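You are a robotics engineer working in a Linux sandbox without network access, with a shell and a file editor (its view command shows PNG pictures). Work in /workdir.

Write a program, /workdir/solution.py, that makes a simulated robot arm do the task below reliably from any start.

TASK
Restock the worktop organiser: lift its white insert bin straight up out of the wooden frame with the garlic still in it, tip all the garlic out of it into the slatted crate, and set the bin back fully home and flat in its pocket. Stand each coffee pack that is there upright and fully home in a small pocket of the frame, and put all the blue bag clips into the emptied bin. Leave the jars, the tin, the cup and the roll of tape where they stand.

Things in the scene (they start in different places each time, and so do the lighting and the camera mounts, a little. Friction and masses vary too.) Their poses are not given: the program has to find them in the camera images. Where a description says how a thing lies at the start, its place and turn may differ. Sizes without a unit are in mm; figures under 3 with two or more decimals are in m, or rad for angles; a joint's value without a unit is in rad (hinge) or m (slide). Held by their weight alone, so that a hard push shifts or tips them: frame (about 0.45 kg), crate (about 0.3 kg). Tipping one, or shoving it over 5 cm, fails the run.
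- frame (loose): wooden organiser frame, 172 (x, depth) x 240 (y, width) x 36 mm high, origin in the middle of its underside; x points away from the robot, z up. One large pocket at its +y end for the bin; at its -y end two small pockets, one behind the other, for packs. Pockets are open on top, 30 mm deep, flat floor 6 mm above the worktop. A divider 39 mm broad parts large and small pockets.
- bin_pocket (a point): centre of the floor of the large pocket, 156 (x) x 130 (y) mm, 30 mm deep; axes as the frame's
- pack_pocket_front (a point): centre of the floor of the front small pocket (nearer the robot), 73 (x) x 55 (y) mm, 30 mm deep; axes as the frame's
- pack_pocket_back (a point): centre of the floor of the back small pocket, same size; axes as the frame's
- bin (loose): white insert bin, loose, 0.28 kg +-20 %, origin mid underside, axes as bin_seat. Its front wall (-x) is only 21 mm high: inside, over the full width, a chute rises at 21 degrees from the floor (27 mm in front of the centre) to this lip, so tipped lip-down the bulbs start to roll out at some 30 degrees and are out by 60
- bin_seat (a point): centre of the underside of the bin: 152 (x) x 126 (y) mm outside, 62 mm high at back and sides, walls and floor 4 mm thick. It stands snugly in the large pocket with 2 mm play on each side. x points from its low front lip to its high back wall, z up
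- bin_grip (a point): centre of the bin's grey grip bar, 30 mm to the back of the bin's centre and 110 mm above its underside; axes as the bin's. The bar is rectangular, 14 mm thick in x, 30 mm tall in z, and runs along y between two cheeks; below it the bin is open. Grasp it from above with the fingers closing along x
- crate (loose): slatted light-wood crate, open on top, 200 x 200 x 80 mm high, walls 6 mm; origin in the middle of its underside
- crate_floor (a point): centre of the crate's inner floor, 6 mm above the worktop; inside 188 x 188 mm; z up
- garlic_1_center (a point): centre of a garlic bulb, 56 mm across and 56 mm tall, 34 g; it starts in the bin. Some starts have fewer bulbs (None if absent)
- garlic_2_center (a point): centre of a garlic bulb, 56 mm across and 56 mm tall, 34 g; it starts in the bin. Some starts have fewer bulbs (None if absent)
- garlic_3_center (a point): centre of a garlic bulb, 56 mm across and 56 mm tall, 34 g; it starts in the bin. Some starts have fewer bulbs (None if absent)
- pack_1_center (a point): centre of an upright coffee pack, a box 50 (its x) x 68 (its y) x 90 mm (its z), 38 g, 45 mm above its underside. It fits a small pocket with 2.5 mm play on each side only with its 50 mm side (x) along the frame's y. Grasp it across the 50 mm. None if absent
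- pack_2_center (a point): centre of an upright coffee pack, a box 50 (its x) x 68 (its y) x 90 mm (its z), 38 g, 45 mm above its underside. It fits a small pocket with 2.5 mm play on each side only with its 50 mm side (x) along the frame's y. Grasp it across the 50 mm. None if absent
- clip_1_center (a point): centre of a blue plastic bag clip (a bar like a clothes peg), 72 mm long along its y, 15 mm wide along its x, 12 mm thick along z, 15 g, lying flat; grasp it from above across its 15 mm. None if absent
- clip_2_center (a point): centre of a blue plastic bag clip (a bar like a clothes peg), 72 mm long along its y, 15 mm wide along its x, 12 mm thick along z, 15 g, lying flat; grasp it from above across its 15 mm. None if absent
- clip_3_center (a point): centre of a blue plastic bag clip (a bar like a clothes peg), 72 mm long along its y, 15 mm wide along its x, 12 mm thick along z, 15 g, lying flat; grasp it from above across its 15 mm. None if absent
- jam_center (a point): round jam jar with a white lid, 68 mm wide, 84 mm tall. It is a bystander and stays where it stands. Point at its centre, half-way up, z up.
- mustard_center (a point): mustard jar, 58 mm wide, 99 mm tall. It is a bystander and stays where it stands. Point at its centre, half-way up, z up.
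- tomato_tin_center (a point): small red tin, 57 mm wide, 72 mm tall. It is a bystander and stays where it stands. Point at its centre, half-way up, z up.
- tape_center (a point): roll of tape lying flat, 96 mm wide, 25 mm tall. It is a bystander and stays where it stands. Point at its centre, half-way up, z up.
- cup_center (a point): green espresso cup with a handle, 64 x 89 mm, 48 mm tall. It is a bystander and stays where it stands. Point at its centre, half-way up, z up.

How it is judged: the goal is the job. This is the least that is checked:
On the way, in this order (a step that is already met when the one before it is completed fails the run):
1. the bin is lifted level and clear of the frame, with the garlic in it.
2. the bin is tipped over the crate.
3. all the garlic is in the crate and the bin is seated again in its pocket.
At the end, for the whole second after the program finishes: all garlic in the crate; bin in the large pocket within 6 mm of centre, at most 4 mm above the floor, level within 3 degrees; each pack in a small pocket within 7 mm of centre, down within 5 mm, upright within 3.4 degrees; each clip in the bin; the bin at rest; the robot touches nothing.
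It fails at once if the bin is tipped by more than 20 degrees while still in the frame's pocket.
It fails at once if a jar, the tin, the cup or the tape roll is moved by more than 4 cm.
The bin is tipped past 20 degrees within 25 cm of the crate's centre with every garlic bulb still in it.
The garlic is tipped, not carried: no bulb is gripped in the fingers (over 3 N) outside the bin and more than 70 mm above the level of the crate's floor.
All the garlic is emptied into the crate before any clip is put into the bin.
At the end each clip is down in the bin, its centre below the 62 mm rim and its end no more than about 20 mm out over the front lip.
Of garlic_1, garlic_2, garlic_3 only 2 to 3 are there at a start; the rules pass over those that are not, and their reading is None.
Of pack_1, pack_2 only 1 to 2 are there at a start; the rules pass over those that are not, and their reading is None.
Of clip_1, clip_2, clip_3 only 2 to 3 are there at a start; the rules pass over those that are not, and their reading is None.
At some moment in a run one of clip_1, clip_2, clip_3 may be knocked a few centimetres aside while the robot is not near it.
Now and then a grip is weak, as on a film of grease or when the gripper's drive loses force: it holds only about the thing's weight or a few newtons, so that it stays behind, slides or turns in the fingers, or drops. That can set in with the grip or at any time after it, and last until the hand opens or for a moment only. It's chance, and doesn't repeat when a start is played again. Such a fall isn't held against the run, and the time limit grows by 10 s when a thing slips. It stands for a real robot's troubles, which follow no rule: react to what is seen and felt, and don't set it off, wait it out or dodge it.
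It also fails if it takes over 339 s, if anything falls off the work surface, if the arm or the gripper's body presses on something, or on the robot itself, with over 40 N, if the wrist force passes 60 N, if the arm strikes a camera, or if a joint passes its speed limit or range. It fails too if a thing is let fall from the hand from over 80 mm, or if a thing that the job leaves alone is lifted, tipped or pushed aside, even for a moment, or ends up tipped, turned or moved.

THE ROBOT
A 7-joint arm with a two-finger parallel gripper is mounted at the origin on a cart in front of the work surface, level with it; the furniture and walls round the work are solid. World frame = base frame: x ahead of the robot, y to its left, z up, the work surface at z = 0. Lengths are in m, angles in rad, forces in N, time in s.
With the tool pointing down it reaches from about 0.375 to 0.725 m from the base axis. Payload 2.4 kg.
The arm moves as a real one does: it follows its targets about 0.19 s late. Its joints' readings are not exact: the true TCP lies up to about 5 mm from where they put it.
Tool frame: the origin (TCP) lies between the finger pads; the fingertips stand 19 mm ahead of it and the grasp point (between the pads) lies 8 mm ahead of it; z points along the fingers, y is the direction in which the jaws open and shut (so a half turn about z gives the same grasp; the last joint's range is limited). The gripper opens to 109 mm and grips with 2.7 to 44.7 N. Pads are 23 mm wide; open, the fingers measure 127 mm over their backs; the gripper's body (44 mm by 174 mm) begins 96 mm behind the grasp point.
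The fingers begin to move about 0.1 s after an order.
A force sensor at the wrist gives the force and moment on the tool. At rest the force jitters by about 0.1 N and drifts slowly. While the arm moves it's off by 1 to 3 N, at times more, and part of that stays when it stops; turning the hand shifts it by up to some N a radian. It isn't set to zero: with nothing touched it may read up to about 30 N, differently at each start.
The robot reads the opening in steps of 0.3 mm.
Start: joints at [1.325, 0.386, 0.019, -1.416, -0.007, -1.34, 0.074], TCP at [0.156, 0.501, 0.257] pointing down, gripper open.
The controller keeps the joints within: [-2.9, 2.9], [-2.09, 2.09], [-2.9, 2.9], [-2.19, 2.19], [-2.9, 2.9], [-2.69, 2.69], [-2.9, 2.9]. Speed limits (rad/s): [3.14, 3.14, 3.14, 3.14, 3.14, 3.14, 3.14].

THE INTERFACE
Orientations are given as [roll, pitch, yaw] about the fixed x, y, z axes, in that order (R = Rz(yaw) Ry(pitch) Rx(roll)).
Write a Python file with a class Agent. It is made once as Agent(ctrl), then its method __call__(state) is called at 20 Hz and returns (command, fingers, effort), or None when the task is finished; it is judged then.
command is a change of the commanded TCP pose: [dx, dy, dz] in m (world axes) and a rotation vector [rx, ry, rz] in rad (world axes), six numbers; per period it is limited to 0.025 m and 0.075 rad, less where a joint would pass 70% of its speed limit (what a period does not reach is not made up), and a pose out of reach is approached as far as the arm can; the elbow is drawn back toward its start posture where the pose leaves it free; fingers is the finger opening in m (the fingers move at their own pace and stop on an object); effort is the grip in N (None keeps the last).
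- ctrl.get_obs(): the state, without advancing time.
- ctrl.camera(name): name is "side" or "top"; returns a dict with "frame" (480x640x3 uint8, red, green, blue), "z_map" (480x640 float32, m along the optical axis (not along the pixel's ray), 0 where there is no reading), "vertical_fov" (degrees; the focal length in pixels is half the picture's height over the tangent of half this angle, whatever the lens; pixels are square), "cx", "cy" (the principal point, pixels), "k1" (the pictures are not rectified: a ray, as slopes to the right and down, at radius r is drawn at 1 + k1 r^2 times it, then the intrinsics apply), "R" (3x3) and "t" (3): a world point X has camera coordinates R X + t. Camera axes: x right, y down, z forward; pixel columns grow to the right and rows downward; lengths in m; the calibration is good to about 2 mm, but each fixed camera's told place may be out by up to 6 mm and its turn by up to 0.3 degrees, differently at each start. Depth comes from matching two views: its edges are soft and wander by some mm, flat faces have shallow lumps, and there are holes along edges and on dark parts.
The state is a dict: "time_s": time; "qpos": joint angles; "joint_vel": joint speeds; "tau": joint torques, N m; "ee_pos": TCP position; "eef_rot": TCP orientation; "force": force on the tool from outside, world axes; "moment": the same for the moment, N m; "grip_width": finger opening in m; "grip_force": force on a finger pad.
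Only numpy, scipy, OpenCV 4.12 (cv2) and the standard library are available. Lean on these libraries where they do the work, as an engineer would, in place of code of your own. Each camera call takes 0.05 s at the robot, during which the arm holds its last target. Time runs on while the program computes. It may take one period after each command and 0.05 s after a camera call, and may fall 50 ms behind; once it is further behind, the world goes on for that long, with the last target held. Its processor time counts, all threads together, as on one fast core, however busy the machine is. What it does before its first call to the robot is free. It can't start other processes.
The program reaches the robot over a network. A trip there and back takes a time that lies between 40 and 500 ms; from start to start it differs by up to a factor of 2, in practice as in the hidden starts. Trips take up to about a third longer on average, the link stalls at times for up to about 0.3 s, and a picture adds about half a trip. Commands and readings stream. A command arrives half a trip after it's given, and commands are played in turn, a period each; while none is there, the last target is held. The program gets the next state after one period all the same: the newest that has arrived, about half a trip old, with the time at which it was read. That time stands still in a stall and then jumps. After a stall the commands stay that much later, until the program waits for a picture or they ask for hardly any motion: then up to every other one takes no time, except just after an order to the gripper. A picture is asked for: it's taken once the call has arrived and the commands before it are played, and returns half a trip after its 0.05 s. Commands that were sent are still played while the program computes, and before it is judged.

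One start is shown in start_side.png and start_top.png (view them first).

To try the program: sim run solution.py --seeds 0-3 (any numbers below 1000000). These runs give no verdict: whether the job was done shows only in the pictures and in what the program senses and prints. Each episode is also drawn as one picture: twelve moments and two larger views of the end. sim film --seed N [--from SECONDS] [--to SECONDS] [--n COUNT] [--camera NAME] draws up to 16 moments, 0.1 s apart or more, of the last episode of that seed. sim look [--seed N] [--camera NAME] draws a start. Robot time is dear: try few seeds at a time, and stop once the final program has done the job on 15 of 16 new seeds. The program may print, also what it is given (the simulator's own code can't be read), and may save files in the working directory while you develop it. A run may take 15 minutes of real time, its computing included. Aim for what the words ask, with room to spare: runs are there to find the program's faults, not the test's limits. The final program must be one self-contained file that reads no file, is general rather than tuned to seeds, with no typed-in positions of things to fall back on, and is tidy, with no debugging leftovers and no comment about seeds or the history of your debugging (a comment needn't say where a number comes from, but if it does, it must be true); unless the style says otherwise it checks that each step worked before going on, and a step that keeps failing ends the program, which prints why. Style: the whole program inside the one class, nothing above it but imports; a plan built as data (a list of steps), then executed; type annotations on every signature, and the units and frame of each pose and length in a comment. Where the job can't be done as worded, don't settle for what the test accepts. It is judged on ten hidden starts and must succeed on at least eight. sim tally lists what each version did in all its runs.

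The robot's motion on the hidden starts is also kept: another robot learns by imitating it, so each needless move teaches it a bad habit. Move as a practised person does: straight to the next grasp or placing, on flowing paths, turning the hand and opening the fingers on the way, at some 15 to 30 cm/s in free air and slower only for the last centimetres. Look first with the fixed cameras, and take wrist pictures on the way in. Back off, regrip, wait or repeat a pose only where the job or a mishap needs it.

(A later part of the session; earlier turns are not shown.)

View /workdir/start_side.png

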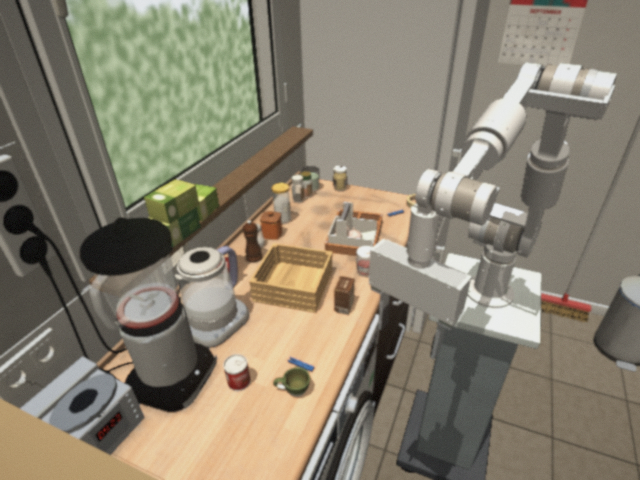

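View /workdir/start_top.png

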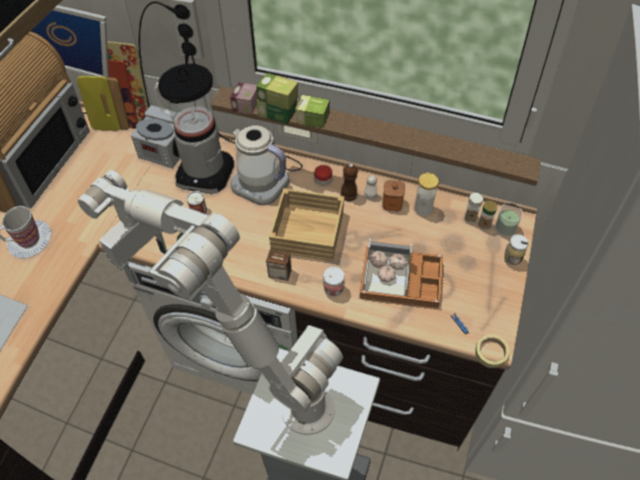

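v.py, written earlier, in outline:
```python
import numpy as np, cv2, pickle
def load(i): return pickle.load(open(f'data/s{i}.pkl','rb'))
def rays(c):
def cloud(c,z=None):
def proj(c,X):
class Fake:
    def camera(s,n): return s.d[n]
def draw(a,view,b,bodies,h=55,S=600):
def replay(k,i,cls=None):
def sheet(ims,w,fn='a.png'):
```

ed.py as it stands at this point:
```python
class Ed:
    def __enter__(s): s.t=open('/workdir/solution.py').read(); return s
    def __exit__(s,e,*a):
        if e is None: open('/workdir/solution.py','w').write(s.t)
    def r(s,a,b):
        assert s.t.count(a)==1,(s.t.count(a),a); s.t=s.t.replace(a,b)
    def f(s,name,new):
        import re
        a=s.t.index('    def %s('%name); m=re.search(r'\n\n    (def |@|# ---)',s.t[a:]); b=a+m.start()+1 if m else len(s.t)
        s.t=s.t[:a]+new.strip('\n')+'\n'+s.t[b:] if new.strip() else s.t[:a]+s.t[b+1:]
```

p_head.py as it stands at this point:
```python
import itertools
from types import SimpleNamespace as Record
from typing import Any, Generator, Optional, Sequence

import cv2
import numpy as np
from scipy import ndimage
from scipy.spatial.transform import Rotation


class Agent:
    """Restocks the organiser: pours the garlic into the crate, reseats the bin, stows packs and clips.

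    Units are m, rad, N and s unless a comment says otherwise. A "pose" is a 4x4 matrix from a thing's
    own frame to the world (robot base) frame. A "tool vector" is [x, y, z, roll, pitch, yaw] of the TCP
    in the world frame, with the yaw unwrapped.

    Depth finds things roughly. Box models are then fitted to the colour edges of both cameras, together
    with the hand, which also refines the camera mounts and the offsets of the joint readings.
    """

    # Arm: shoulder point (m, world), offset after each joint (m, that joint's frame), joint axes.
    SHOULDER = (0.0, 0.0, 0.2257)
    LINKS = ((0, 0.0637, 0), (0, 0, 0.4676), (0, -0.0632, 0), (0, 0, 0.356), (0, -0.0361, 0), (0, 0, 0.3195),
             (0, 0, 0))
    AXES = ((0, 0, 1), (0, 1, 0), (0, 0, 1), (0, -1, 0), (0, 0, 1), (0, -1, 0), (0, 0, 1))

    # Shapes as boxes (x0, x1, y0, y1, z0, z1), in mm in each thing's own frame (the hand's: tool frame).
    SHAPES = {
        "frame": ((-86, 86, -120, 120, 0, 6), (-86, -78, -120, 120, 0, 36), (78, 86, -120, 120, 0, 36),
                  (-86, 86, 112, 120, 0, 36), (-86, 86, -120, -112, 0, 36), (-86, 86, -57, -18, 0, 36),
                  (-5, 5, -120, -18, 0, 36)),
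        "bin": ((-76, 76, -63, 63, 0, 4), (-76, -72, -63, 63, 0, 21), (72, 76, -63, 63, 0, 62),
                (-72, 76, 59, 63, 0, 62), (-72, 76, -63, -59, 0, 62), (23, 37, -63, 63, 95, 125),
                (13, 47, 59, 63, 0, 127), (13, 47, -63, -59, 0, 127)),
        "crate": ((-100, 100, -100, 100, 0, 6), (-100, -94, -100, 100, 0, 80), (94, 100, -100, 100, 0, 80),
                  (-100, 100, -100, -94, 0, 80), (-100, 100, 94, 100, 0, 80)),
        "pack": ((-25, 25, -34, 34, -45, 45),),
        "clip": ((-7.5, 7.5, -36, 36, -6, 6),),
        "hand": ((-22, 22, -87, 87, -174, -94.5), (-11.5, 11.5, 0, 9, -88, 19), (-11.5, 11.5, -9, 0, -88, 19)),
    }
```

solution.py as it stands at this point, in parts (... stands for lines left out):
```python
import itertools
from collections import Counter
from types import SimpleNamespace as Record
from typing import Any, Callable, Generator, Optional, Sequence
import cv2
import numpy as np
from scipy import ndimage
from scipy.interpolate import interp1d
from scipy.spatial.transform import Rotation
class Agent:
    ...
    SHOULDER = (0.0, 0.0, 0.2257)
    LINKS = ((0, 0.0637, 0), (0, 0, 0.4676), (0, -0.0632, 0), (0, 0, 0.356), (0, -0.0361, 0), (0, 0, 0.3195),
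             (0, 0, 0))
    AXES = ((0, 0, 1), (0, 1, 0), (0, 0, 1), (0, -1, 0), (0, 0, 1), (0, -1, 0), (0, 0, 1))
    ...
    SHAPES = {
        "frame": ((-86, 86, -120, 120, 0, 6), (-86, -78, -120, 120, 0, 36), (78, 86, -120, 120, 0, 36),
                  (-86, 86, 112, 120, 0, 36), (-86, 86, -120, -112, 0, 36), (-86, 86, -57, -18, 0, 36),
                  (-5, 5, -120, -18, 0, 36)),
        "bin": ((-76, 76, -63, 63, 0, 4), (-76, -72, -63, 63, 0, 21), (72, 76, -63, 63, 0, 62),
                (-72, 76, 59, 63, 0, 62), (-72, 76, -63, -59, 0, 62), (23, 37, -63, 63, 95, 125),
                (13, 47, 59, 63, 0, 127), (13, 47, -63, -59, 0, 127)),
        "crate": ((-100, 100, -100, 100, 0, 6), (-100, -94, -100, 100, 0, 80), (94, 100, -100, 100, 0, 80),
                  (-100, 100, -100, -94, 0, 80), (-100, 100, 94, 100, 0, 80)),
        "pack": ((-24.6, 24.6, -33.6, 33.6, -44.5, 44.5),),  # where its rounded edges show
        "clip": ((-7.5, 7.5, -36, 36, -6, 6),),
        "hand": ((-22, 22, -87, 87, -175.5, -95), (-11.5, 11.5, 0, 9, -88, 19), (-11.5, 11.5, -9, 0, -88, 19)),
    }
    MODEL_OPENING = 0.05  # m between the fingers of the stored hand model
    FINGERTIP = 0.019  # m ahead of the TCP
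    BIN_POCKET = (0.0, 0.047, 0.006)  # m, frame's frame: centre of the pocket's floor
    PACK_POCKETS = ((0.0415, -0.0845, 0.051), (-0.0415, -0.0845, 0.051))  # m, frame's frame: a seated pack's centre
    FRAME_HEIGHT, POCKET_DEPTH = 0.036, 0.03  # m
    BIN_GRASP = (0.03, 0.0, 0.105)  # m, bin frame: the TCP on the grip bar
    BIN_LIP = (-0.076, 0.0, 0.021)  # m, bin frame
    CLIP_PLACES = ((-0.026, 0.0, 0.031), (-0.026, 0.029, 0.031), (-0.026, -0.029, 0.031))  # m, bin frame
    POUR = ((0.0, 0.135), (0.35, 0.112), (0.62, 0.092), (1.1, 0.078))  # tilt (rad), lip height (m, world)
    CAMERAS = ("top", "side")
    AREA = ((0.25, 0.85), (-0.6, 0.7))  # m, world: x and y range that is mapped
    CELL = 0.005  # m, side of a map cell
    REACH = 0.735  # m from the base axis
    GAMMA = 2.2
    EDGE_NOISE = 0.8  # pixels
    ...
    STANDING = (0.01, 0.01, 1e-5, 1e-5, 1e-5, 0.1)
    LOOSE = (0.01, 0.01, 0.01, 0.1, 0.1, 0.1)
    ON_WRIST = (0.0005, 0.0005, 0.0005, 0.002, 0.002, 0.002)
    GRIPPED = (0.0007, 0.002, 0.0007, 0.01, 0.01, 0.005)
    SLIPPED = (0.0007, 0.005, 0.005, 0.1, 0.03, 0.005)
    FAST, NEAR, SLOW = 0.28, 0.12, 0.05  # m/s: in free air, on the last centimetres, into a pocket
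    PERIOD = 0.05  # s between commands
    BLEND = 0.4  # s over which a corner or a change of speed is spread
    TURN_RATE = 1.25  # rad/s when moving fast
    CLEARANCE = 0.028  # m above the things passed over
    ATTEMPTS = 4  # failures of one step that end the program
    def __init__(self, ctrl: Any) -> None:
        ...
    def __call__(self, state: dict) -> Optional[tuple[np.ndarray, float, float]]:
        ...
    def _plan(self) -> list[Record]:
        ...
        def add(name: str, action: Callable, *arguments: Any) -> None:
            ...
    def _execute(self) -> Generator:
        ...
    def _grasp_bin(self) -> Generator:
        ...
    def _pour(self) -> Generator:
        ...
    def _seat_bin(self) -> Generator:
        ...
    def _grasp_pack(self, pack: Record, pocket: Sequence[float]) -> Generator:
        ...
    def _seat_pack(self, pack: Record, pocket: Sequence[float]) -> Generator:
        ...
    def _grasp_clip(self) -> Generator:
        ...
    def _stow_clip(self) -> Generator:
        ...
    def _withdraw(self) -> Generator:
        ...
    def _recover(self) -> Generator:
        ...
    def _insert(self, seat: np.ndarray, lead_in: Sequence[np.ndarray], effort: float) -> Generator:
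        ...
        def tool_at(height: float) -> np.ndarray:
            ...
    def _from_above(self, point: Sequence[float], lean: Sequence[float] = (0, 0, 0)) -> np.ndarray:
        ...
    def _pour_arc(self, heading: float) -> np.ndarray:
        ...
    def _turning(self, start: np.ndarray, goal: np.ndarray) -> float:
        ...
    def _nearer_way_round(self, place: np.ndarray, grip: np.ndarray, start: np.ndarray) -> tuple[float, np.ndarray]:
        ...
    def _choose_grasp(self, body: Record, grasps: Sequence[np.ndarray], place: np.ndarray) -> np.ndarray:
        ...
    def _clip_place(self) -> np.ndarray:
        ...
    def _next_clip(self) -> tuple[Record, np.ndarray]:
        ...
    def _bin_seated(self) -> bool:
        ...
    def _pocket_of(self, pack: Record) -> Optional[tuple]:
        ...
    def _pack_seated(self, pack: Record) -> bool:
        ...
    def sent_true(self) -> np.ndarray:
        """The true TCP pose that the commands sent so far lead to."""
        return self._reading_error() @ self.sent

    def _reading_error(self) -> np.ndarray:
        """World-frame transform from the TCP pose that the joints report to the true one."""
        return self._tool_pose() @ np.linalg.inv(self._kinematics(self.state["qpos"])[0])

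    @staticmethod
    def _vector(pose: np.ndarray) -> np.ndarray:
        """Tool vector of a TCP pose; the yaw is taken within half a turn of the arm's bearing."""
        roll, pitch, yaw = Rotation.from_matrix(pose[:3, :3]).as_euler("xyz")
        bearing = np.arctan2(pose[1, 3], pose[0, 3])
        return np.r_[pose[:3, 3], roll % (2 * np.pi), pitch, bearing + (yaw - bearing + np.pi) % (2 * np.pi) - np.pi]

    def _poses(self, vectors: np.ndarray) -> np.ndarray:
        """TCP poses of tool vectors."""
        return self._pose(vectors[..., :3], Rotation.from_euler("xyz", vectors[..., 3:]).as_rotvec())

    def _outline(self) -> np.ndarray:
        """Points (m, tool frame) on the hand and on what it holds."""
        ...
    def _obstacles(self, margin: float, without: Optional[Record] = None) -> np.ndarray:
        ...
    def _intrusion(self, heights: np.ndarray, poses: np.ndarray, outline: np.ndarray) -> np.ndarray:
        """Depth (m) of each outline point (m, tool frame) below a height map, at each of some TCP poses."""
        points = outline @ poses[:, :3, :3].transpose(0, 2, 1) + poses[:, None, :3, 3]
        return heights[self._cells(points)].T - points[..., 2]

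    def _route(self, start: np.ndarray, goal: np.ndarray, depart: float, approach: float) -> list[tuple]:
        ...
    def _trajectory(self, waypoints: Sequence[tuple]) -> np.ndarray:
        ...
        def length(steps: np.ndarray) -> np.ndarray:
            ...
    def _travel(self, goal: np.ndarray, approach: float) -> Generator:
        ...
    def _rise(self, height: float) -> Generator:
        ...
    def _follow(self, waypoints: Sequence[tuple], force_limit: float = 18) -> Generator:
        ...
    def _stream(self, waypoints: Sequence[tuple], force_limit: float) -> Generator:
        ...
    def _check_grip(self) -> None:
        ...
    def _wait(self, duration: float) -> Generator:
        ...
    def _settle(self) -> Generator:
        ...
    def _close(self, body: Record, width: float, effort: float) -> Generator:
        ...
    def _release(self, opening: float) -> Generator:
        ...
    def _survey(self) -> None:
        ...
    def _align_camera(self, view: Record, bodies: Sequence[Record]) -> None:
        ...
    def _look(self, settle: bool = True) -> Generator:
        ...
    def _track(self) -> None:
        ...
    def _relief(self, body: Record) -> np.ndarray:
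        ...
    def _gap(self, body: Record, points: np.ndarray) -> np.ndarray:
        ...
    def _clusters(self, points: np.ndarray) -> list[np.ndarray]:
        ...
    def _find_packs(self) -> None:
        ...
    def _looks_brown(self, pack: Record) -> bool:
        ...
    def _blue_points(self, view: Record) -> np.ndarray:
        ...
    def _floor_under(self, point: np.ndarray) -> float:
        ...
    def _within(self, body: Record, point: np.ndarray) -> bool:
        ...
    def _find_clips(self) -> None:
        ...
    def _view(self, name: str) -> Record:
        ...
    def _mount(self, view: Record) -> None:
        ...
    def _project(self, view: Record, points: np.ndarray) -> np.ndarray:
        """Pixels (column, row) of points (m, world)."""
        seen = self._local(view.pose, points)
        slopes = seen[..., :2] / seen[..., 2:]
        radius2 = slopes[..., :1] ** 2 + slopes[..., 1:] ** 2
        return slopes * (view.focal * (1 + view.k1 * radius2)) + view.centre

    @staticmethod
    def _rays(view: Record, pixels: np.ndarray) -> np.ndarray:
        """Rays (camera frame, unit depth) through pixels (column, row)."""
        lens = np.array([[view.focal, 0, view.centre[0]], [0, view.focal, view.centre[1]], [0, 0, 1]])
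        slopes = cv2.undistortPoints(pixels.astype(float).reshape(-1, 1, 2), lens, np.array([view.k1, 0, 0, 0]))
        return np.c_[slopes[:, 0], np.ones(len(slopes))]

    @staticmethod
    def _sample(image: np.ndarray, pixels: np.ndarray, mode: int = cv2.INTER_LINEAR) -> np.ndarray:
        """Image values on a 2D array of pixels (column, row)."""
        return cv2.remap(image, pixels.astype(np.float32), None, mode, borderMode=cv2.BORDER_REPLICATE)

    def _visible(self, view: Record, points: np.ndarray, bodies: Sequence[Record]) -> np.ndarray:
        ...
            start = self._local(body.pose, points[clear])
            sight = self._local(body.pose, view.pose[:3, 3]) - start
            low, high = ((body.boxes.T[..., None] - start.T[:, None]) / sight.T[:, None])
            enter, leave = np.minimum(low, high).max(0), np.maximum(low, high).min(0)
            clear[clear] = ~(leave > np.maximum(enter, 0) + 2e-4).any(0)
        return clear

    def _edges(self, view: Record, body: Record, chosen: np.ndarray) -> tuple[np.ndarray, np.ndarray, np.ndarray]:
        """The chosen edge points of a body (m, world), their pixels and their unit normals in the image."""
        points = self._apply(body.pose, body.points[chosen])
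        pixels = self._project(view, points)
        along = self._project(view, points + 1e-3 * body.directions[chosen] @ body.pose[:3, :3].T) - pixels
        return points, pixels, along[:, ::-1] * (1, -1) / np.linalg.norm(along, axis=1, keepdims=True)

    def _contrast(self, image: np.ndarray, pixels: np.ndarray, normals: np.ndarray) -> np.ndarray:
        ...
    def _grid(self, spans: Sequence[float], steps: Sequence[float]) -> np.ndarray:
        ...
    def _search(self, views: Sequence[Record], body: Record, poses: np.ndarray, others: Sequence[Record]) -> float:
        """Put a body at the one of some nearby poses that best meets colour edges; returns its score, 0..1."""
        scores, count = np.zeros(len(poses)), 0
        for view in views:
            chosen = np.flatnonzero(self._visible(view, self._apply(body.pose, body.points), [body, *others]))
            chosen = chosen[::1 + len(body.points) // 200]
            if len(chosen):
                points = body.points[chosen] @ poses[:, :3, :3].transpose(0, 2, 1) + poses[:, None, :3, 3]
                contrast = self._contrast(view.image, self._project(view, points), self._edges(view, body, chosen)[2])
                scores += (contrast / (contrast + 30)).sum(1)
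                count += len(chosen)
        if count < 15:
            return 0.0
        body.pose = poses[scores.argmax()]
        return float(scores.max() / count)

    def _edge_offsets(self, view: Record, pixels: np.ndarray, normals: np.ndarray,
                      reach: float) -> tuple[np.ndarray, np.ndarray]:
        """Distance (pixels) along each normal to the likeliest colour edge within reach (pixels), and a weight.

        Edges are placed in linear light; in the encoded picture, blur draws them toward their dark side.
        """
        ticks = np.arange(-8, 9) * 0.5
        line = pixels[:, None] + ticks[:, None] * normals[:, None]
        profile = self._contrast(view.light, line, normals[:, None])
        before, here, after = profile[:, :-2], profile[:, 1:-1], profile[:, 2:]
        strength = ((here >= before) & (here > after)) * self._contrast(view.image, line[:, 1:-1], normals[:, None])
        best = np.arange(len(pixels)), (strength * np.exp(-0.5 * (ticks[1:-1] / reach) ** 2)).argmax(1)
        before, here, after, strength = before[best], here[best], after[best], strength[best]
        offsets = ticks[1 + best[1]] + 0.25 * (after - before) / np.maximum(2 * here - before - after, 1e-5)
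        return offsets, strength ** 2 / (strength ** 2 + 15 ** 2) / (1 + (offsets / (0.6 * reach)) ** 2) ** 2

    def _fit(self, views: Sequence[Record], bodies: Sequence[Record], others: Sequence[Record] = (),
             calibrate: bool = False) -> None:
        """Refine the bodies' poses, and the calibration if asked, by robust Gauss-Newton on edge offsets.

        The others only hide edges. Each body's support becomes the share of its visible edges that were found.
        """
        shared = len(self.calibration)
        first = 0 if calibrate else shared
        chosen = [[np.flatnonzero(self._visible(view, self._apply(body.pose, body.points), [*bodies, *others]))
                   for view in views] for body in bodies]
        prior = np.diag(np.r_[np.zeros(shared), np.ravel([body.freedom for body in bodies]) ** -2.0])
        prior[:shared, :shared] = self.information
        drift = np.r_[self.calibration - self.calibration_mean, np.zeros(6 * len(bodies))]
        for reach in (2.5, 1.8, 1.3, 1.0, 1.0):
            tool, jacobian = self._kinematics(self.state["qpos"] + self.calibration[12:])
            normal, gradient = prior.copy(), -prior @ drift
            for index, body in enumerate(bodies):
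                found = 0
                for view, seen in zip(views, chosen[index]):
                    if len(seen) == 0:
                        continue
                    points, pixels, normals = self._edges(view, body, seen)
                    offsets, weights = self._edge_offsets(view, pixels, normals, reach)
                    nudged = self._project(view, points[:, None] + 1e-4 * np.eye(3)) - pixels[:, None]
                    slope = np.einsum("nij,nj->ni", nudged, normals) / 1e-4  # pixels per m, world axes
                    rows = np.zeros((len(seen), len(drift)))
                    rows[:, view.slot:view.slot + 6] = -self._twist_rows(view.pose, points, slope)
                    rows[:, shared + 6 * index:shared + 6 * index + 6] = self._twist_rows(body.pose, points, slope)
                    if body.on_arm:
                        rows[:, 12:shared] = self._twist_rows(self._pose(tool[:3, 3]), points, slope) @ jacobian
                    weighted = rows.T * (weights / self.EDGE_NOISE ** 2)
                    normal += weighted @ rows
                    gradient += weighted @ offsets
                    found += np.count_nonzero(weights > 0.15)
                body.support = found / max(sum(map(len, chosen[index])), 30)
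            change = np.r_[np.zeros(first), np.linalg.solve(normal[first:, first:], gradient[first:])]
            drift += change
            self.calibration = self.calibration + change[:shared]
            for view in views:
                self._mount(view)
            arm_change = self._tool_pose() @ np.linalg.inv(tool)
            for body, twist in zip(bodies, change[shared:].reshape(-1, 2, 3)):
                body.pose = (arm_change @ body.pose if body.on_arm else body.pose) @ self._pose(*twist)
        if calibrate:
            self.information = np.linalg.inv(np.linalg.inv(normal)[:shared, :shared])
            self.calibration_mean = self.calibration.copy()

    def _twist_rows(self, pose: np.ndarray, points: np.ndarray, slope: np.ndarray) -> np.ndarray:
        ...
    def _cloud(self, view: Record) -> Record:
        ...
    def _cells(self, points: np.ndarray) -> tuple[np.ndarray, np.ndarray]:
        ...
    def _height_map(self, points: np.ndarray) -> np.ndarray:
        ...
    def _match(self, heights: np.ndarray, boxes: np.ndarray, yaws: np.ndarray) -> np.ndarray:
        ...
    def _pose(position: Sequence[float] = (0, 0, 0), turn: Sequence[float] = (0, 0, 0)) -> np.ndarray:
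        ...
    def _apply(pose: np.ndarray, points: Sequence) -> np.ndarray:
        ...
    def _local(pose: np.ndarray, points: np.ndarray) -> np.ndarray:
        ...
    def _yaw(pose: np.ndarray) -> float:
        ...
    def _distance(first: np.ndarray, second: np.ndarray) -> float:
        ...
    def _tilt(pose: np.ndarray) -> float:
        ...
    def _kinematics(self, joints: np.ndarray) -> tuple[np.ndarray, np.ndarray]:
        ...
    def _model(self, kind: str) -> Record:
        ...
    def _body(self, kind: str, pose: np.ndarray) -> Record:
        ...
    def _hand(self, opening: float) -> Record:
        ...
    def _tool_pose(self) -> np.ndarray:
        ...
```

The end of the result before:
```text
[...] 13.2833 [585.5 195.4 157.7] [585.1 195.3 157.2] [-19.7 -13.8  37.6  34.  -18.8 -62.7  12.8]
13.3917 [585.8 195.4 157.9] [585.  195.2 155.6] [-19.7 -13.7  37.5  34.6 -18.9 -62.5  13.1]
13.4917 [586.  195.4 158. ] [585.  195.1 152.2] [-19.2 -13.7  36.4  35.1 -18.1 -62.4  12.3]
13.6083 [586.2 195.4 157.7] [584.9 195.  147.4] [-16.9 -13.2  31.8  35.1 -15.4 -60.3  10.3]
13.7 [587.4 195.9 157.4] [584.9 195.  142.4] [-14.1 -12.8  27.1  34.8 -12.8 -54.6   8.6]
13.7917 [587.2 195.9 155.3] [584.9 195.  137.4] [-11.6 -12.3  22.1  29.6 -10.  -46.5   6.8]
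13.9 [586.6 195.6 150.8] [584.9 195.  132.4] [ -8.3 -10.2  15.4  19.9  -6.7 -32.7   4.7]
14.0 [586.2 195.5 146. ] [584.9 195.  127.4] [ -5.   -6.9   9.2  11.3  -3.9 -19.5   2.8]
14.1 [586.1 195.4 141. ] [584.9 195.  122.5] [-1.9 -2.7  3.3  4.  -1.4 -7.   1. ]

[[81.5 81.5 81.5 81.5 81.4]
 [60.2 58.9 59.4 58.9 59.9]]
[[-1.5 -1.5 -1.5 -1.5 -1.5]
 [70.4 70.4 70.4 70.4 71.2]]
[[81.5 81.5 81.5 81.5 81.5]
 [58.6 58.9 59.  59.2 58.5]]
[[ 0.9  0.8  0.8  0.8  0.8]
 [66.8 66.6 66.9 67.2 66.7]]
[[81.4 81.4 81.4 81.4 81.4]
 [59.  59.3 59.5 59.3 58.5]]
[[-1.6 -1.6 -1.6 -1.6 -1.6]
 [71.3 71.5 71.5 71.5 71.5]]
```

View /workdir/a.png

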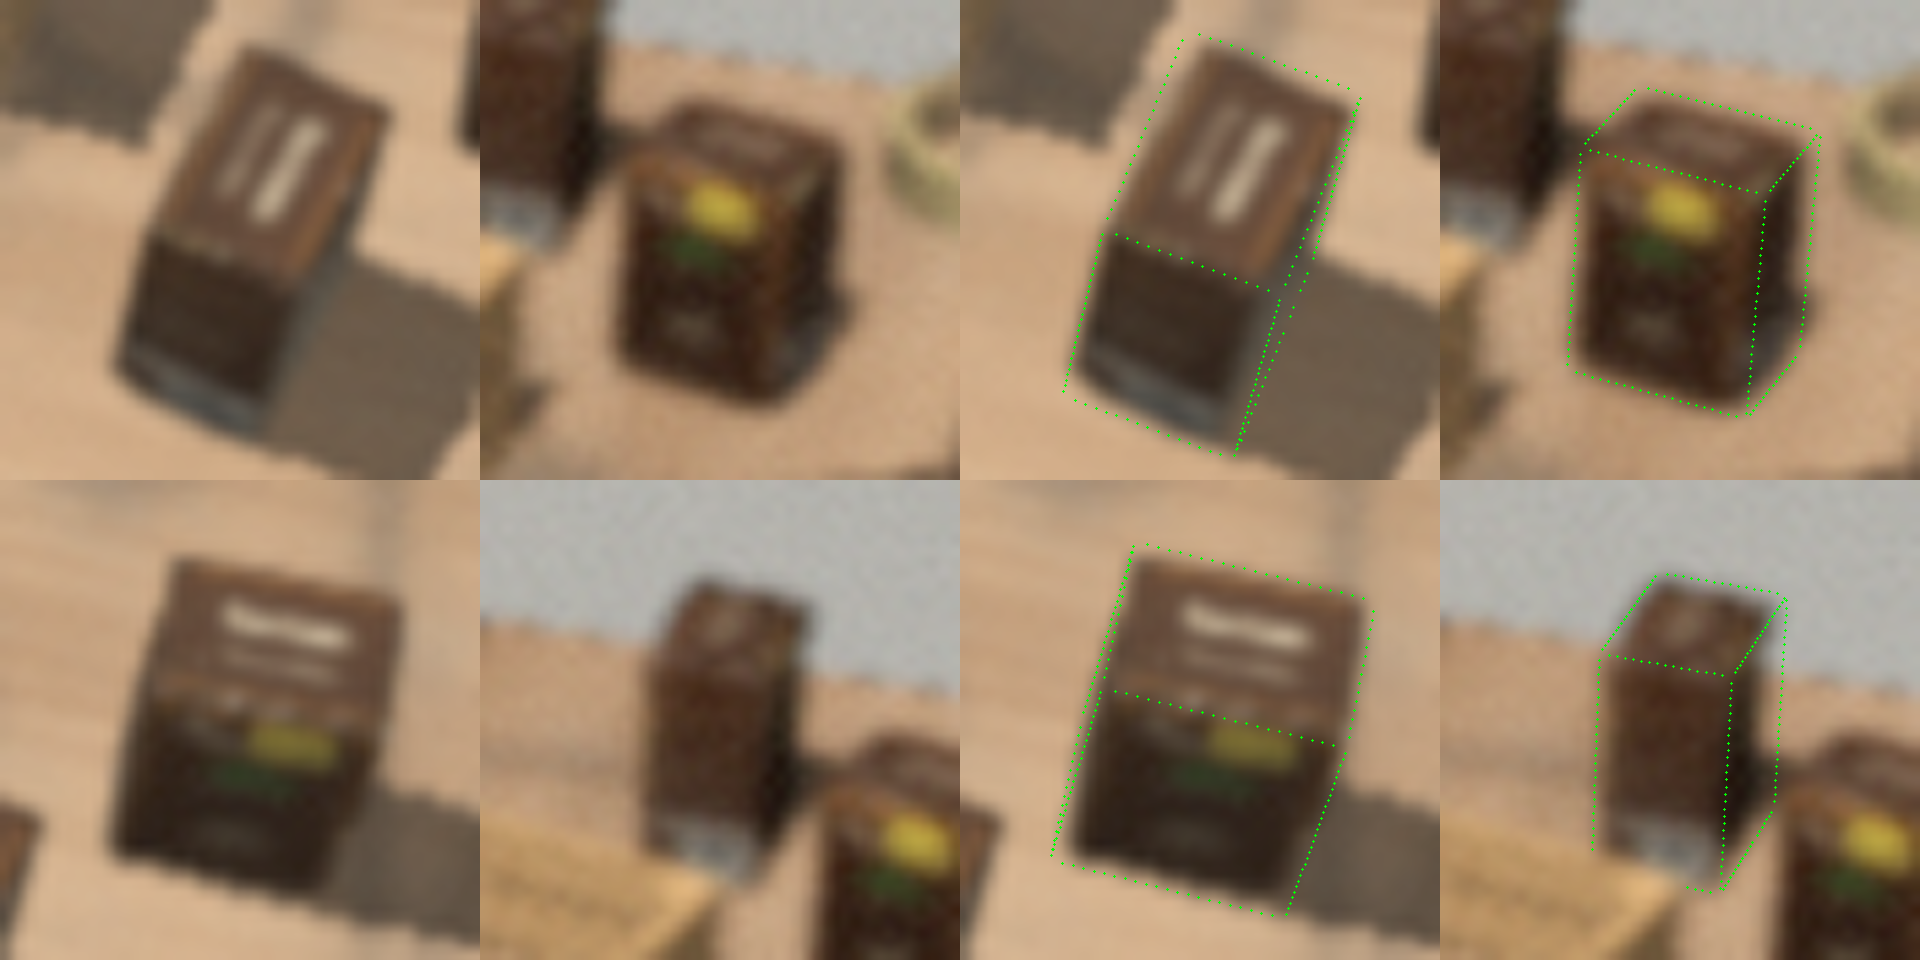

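```bash
cd /workdir; sed -e 's/(offsets \/ (0.6 \* reach))/(offsets \/ (self.KS * reach))/' -e 's/for reach in (2.5, 1.8, 1.3, 1.0, 1.0)/for reach in self.RE/' solution.py > tune.py
cat > t6.py <<'E'
from v import *
from tune import Agent
import itertools,sys
Agent.KS=1.;Agent.RE=(2.5,1.8,1.3,1.3,1.3);Agent.GAMMA=float(sys.argv[1])
A=[]
for i in range(8):
    d=load(i);f=Fake();f.d={n:d[n][0] for n in('top','side')};a=Agent(f);a.state=d['st'];a._survey();A+=[(a,p) for p in a.packs if i!=1]
for ks,re,sh in itertools.product((.6,1.2,2),(1.,1.6),(0,.6,1.2,1.8)):
    Agent.KS=ks;Agent.RE=(2.5,1.8)+(re,)*5;R=[]
    for a,p in A:
        a.SHAPES['pack']=((-25+sh,25-sh,-34+sh,34-sh,-45+sh,45-sh),);a.models['pack']=a._model('pack');r=[]
        for vs in(a.views[:1],a.views[1:],a.views):
            b=a._body('pack',p.pose);a._fit(vs,[b],[a.crate]);r.append(np.r_[b.pose[:2,3]*1000,np.degrees(a._yaw(b.pose))])
        R.append(np.r_[r[0]-r[1],r[2][2],a._search(a.views,b,b.pose[None],[]),b.support])
    R=np.array(R);print(Agent.GAMMA,ks,re,sh,'rms',np.sqrt((R[:,:3]**2).mean(0)),'mean',R[:,:2].mean(0),'s2 yaw %.1f %.1f'%(R[1,3],R[2,3]),'sup %.3f'%R[:,5].mean())
E
for g in 1.4 2.2; do OMP_NUM_THREADS=1 python3 t6.py $g > o$g.txt & done; wait; cat o1.4.txt o2.2.txt
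```

```text
1.4 0.6 1.0 0 rms [2.69 3.   7.37] mean [0.08 0.72] s2 yaw 83.2 -3.4 sup 0.544
1.4 0.6 1.0 0.6 rms [2.18 3.16 6.57] mean [0.11 1.68] s2 yaw 81.8 -2.1 sup 0.598
1.4 0.6 1.0 1.2 rms [1.49 3.41 4.91] mean [-0.32  1.94] s2 yaw 80.2 -0.5 sup 0.691
1.4 0.6 1.0 1.8 rms [0.97 3.24 3.39] mean [-0.31  1.97] s2 yaw 78.5 1.1 sup 0.759
1.4 0.6 1.6 0 rms [2.51 3.32 7.93] mean [0.11 1.24] s2 yaw 83.2 -1.7 sup 0.731
1.4 0.6 1.6 0.6 rms [1.82 3.26 7.26] mean [-0.01  1.71] s2 yaw 81.5 -0.9 sup 0.814
1.4 0.6 1.6 1.2 rms [1.47 3.23 5.16] mean [-0.3   1.81] s2 yaw 79.8 0.0 sup 0.876
1.4 0.6 1.6 1.8 rms [1.13 3.16 3.73] mean [-0.32  1.81] s2 yaw 78.1 0.9 sup 0.873
1.4 1.2 1.0 0 rms [2.25 3.55 9.03] mean [0.08 1.72] s2 yaw 83.1 -0.9 sup 0.839
1.4 1.2 1.0 0.6 rms [1.73 3.21 7.11] mean [-0.04  1.71] s2 yaw 81.1 -0.8 sup 0.915
1.4 1.2 1.0 1.2 rms [1.41 3.12 4.95] mean [-0.32  1.76] s2 yaw 79.4 -0.2 sup 0.933
1.4 1.2 1.0 1.8 rms [1.21 3.   3.73] mean [-0.35  1.66] s2 yaw 77.9 0.6 sup 0.929
1.4 1.2 1.6 0 rms [2.   3.86 9.88] mean [0.07 1.95] s2 yaw 82.4 1.5 sup 0.963
1.4 1.2 1.6 0.6 rms [1.57 3.36 8.01] mean [0.12 1.76] s2 yaw 80.1 0.9 sup 0.966
1.4 1.2 1.6 1.2 rms [1.31 3.05 5.59] mean [-0.22  1.64] s2 yaw 78.6 1.1 sup 0.967
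1.4 1.2 1.6 1.8 rms [1.24 3.04 4.15] mean [-0.29  1.58] s2 yaw 77.7 0.7 sup 0.969
1.4 2 1.0 0 rms [ 2.05  3.69 10.34] mean [0.23 1.87] s2 yaw 82.4 0.1 sup 0.973
1.4 2 1.0 0.6 rms [1.62 3.19 8.  ] mean [0.14 1.77] s2 yaw 79.9 -0.1 sup 0.974
1.4 2 1.0 1.2 rms [1.34 2.94 5.2 ] mean [-0.3   1.65] s2 yaw 78.6 0.1 sup 0.977
1.4 2 1.0 1.8 rms [1.28 2.83 3.84] mean [-0.35  1.48] s2 yaw 77.7 0.4 sup 0.976
1.4 2 1.6 0 rms [ 1.87  3.91 10.51] mean [0.17 1.94] s2 yaw 81.5 2.5 sup 0.991
1.4 2 1.6 0.6 rms [1.52 3.45 8.28] mean [0.12 1.87] s2 yaw 79.4 2.2 sup 0.991
1.4 2 1.6 1.2 rms [1.54 3.12 7.23] mean [-0.    1.71] s2 yaw 78.4 1.5 sup 0.990
1.4 2 1.6 1.8 rms [1.47 3.11 5.87] mean [-0.02  1.56] s2 yaw 77.6 1.4 sup 0.989
2.2 0.6 1.0 0 rms [2.66 2.24 6.87] mean [-0.02  0.56] s2 yaw 82.3 -2.8 sup 0.574
2.2 0.6 1.0 0.6 rms [1.67 2.72 5.28] mean [-0.2   1.14] s2 yaw 80.8 -1.2 sup 0.641
2.2 0.6 1.0 1.2 rms [1.34 2.61 3.38] mean [-0.37  1.22] s2 yaw 79.1 0.6 sup 0.740
2.2 0.6 1.0 1.8 rms [1.06 2.56 2.48] mean [-0.25  1.02] s2 yaw 77.7 1.5 sup 0.734
2.2 0.6 1.6 0 rms [2.4  2.78 7.26] mean [0.02 0.75] s2 yaw 82.0 -1.9 sup 0.774
2.2 0.6 1.6 0.6 rms [1.71 2.65 5.61] mean [-0.09  0.88] s2 yaw 80.2 -0.7 sup 0.854
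2.2 0.6 1.6 1.2 rms [1.4  2.46 3.86] mean [-0.29  1.03] s2 yaw 78.6 0.4 sup 0.865
2.2 0.6 1.6 1.8 rms [1.3  2.42 2.83] mean [-0.22  0.92] s2 yaw 77.6 0.8 sup 0.857
2.2 1.2 1.0 0 rms [2.12 2.91 7.42] mean [0.04 0.93] s2 yaw 81.9 -1.3 sup 0.884
2.2 1.2 1.0 0.6 rms [1.66 2.46 5.53] mean [-0.1   0.77] s2 yaw 79.7 -0.7 sup 0.914
2.2 1.2 1.0 1.2 rms [1.44 2.23 3.93] mean [-0.26  0.8 ] s2 yaw 78.4 0.0 sup 0.918
2.2 1.2 1.0 1.8 rms [1.48 2.27 3.16] mean [-0.21  0.7 ] s2 yaw 77.5 0.3 sup 0.911
2.2 1.2 1.6 0 rms [1.73 3.03 7.38] mean [-0.14  1.  ] s2 yaw 80.6 0.0 sup 0.965
2.2 1.2 1.6 0.6 rms [1.55 2.51 5.52] mean [-0.12  0.72] s2 yaw 79.0 -0.2 sup 0.967
2.2 1.2 1.6 1.2 rms [1.5  2.24 4.38] mean [-0.19  0.6 ] s2 yaw 78.1 0.0 sup 0.966
2.2 1.2 1.6 1.8 rms [1.52 2.3  3.26] mean [-0.26  0.53] s2 yaw 77.3 -0.1 sup 0.966
2.2 2 1.0 0 rms [1.75 2.88 7.29] mean [-0.1   1.01] s2 yaw 80.7 -0.5 sup 0.971
2.2 2 1.0 0.6 rms [1.57 2.36 5.47] mean [-0.07  0.65] s2 yaw 79.0 -0.5 sup 0.971
2.2 2 1.0 1.2 rms [1.51 2.09 4.21] mean [-0.23  0.51] s2 yaw 78.1 -0.1 sup 0.973
2.2 2 1.0 1.8 rms [1.54 2.12 3.12] mean [-0.23  0.33] s2 yaw 77.3 -0.2 sup 0.972
2.2 2 1.6 0 rms [1.57 3.07 7.43] mean [-0.29  1.03] s2 yaw 80.3 1.8 sup 0.988
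2.2 2 1.6 0.6 rms [1.52 2.68 5.68] mean [-0.15  0.83] s2 yaw 78.8 0.6 sup 0.987
2.2 2 1.6 1.2 rms [1.53 2.45 4.87] mean [-0.14  0.61] s2 yaw 77.9 0.3 sup 0.989
2.2 2 1.6 1.8 rms [1.55 2.49 4.01] mean [-0.17  0.55] s2 yaw 77.2 -0.1 sup 0.989
```

```bash
cd /workdir; python3 - <<'E'
from ed import Ed
with Ed() as e:
    e.r('((-24.6, 24.6, -33.6, 33.6, -44.5, 44.5),),  # where its rounded edges show','((-25, 25, -34, 34, -45, 45),),')
    e.r('''    def _edges(self''','''    def _apparent(self, view: Record, body: Record, chosen: np.ndarray) -> np.ndarray:
        """Where the chosen edge points show in a view (m, body frame): a pack's edges are rounded."""
        points, directions = body.points[chosen], body.directions[chosen]
        if body.kind != "pack":
            return points
        outward = np.sign(points) * (1 - directions)
        grazing = np.cross(directions, self._local(body.pose, view.pose[:3, 3])) * outward
        on_outline = (grazing.min(1) >= 0) | (grazing.max(1) <= 0)
        bulge = np.where(on_outline[:, None], np.abs(grazing), 1 - directions)
        return points + self.PACK_ROUNDING * outward * (bulge / np.linalg.norm(bulge, axis=1, keepdims=True) - 1)

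    def _edges(self''')
    e.r("points = self._apply(body.pose, body.points[chosen])","points = self._apply(body.pose, self._apparent(view, body, chosen))")
    e.r("points = body.points[chosen] @ poses[:, :3, :3].transpose(0, 2, 1) + poses[:, None, :3, 3]","points = self._apply_each(poses, self._apparent(view, body, chosen))")
    e.r("points = outline @ poses[:, :3, :3].transpose(0, 2, 1) + poses[:, None, :3, 3]","points = self._apply_each(poses, outline)")
    e.r('''    @staticmethod
    def _local(''','''    @staticmethod
    def _apply_each(poses: np.ndarray, points: np.ndarray) -> np.ndarray:
        """Points (m) from the own frame to the parent frame of each of a stack of poses."""
        return points @ poses[:, :3, :3].transpose(0, 2, 1) + poses[:, None, :3, 3]

    @staticmethod
    def _local(''')
    e.r("    MODEL_OPENING =","    PACK_ROUNDING = 0.004  # m, radius of a pack's edges\n    MODEL_OPENING =")
E
sed -e 's/(offsets \/ (0.6 \* reach))/(offsets \/ (self.KS * reach))/' -e 's/for reach in (2.5, 1.8, 1.3, 1.0, 1.0)/for reach in self.RE/' solution.py > tune.py
sed -i 's/for ks,re,sh in itertools.product(.*/for ks,re,rr,sh in itertools.product((.6,1.2),(1.,),(0,2,4,6),(0,.6,1.2,1.8,2.4)):\n    Agent.PACK_ROUNDING=rr\/1000\n    if not 1<sh+.3*rr<3.1: continue/; s/ks,re,sh,.rms/ks,rr,sh,'"'"'rms/' t6.py
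for g in 1.6 2.2; do OMP_NUM_THREADS=1 python3 t6.py $g > o$g.txt & done; wait; cat o1.6.txt o2.2.txt
```

```text
1.6 0.6 0 1.2 rms [1.42 3.19 4.37] mean [-0.46  1.79] s2 yaw 79.9 -0.3 sup 0.717
1.6 0.6 0 1.8 rms [0.95 2.97 3.07] mean [-0.33  1.69] s2 yaw 78.2 1.3 sup 0.760
1.6 0.6 0 2.4 rms [0.92 2.77 2.23] mean [-0.17  1.2 ] s2 yaw 77.3 1.6 sup 0.748
1.6 0.6 2 0.6 rms [1.46 3.16 5.31] mean [-0.44  1.83] s2 yaw 80.8 -1.2 sup 0.685
1.6 0.6 2 1.2 rms [1.05 2.93 3.86] mean [-0.38  1.7 ] s2 yaw 79.1 0.5 sup 0.757
1.6 0.6 2 1.8 rms [0.98 2.77 2.48] mean [-0.23  1.2 ] s2 yaw 77.8 1.7 sup 0.748
1.6 0.6 2 2.4 rms [1.2  2.65 2.21] mean [-0.15  0.26] s2 yaw 77.0 1.0 sup 0.705
1.6 0.6 4 0 rms [1.44 3.1  6.42] mean [-0.42  1.81] s2 yaw 81.7 -1.5 sup 0.657
1.6 0.6 4 0.6 rms [1.14 2.91 4.82] mean [-0.45  1.74] s2 yaw 80.0 -0.6 sup 0.741
1.6 0.6 4 1.2 rms [1.05 2.74 3.15] mean [-0.3   1.23] s2 yaw 78.5 0.9 sup 0.746
1.6 0.6 4 1.8 rms [1.29 2.67 1.94] mean [-0.27  0.42] s2 yaw 77.6 1.4 sup 0.712
1.6 0.6 6 0 rms [1.19 2.91 5.92] mean [-0.47  1.81] s2 yaw 80.9 -1.0 sup 0.712
1.6 0.6 6 0.6 rms [1.21 2.77 4.19] mean [-0.39  1.37] s2 yaw 79.2 -0.2 sup 0.737
1.6 0.6 6 1.2 rms [1.32 2.69 2.48] mean [-0.33  0.45] s2 yaw 78.3 1.0 sup 0.717
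1.6 1.2 0 1.2 rms [1.4  2.82 4.64] mean [-0.3   1.55] s2 yaw 78.9 -0.1 sup 0.930
1.6 1.2 0 1.8 rms [1.24 2.76 3.47] mean [-0.3   1.39] s2 yaw 77.8 0.6 sup 0.923
1.6 1.2 0 2.4 rms [1.29 2.74 2.61] mean [-0.11  1.22] s2 yaw 77.1 0.6 sup 0.918
1.6 1.2 2 0.6 rms [1.4  2.78 5.45] mean [-0.34  1.53] s2 yaw 79.7 -0.6 sup 0.930
1.6 1.2 2 1.2 rms [1.29 2.73 4.11] mean [-0.38  1.4 ] s2 yaw 78.3 0.1 sup 0.924
1.6 1.2 2 1.8 rms [1.25 2.66 3.1 ] mean [-0.21  1.19] s2 yaw 77.6 0.5 sup 0.916
1.6 1.2 2 2.4 rms [1.55 2.82 2.68] mean [-0.04  0.84] s2 yaw 76.9 0.3 sup 0.911
1.6 1.2 4 0 rms [1.43 2.73 6.48] mean [-0.33  1.48] s2 yaw 80.6 -1.0 sup 0.926
1.6 1.2 4 0.6 rms [1.33 2.66 4.89] mean [-0.45  1.4 ] s2 yaw 78.9 -0.4 sup 0.927
1.6 1.2 4 1.2 rms [1.26 2.61 3.73] mean [-0.31  1.18] s2 yaw 78.1 0.2 sup 0.919
1.6 1.2 4 1.8 rms [1.45 2.81 3.01] mean [-0.16  0.91] s2 yaw 77.5 0.2 sup 0.906
1.6 1.2 6 0 rms [1.35 2.64 5.84] mean [-0.49  1.4 ] s2 yaw 79.6 -0.8 sup 0.928
1.6 1.2 6 0.6 rms [1.26 2.61 4.51] mean [-0.38  1.25] s2 yaw 78.5 -0.3 sup 0.916
1.6 1.2 6 1.2 rms [1.4  2.69 3.57] mean [-0.25  0.84] s2 yaw 77.9 -0.0 sup 0.908
2.2 0.6 0 1.2 rms [1.34 2.61 3.39] mean [-0.4  1.2] s2 yaw 79.1 0.5 sup 0.737
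2.2 0.6 0 1.8 rms [1.07 2.55 2.61] mean [-0.25  1.01] s2 yaw 77.7 1.5 sup 0.736
2.2 0.6 0 2.4 rms [1.18 2.67 2.86] mean [-0.06  0.5 ] s2 yaw 76.9 0.5 sup 0.716
2.2 0.6 2 0.6 rms [1.39 2.61 4.32] mean [-0.38  1.25] s2 yaw 80.0 -0.6 sup 0.720
2.2 0.6 2 1.2 rms [1.11 2.5  3.07] mean [-0.31  1.03] s2 yaw 78.3 1.0 sup 0.741
2.2 0.6 2 1.8 rms [1.27 2.81 2.37] mean [-0.13  0.66] s2 yaw 77.5 1.2 sup 0.720
2.2 0.6 2 2.4 rms [1.52 3.03 3.5 ] mean [-0.08 -0.34] s2 yaw 76.6 -0.0 sup 0.649
2.2 0.6 4 0 rms [1.4  2.58 5.43] mean [-0.39  1.26] s2 yaw 80.9 -1.7 sup 0.688
2.2 0.6 4 0.6 rms [1.17 2.46 3.84] mean [-0.36  1.06] s2 yaw 79.1 0.1 sup 0.739
2.2 0.6 4 1.2 rms [1.25 2.75 2.47] mean [-0.17  0.65] s2 yaw 78.1 1.2 sup 0.728
2.2 0.6 4 1.8 rms [1.63 3.3  2.44] mean [-0.12 -0.04] s2 yaw 77.3 0.4 sup 0.667
2.2 0.6 6 0 rms [1.27 2.46 4.97] mean [-0.4   1.13] s2 yaw 79.9 -1.6 sup 0.730
2.2 0.6 6 0.6 rms [1.31 2.68 3.04] mean [-0.25  0.66] s2 yaw 78.7 0.5 sup 0.722
2.2 0.6 6 1.2 rms [1.58 3.35 1.97] mean [-0.15  0.04] s2 yaw 78.0 0.8 sup 0.678
2.2 1.2 0 1.2 rms [1.44 2.24 4.07] mean [-0.25  0.83] s2 yaw 78.3 -0.0 sup 0.919
2.2 1.2 0 1.8 rms [1.47 2.3  3.18] mean [-0.19  0.73] s2 yaw 77.5 0.3 sup 0.912
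2.2 1.2 0 2.4 rms [1.74 2.45 2.76] mean [0.05 0.41] s2 yaw 76.8 -0.1 sup 0.901
2.2 1.2 2 0.6 rms [1.45 2.17 4.75] mean [-0.28  0.83] s2 yaw 78.9 -0.5 sup 0.920
2.2 1.2 2 1.2 rms [1.45 2.21 3.73] mean [-0.27  0.69] s2 yaw 78.0 -0.0 sup 0.910
2.2 1.2 2 1.8 rms [1.63 2.38 3.01] mean [-0.05  0.46] s2 yaw 77.3 0.1 sup 0.903
2.2 1.2 2 2.4 rms [2.09 2.87 3.11] mean [0.07 0.1 ] s2 yaw 76.7 -0.6 sup 0.891
2.2 1.2 4 0 rms [1.45 2.11 5.62] mean [-0.31  0.84] s2 yaw 79.6 -1.2 sup 0.919
2.2 1.2 4 0.6 rms [1.46 2.16 4.33] mean [-0.32  0.74] s2 yaw 78.4 -0.4 sup 0.910
2.2 1.2 4 1.2 rms [1.57 2.3  3.48] mean [-0.11  0.42] s2 yaw 77.8 -0.2 sup 0.902
2.2 1.2 4 1.8 rms [1.98 2.78 3.15] mean [-0.02  0.15] s2 yaw 77.2 -0.4 sup 0.894
2.2 1.2 6 0 rms [1.47 2.12 5.19] mean [-0.37  0.76] s2 yaw 79.0 -1.1 sup 0.913
2.2 1.2 6 0.6 rms [1.55 2.25 4.02] mean [-0.23  0.46] s2 yaw 78.3 -0.5 sup 0.902
2.2 1.2 6 1.2 rms [1.86 2.7  3.4 ] mean [-0.07  0.19] s2 yaw 77.7 -0.5 sup 0.897
```

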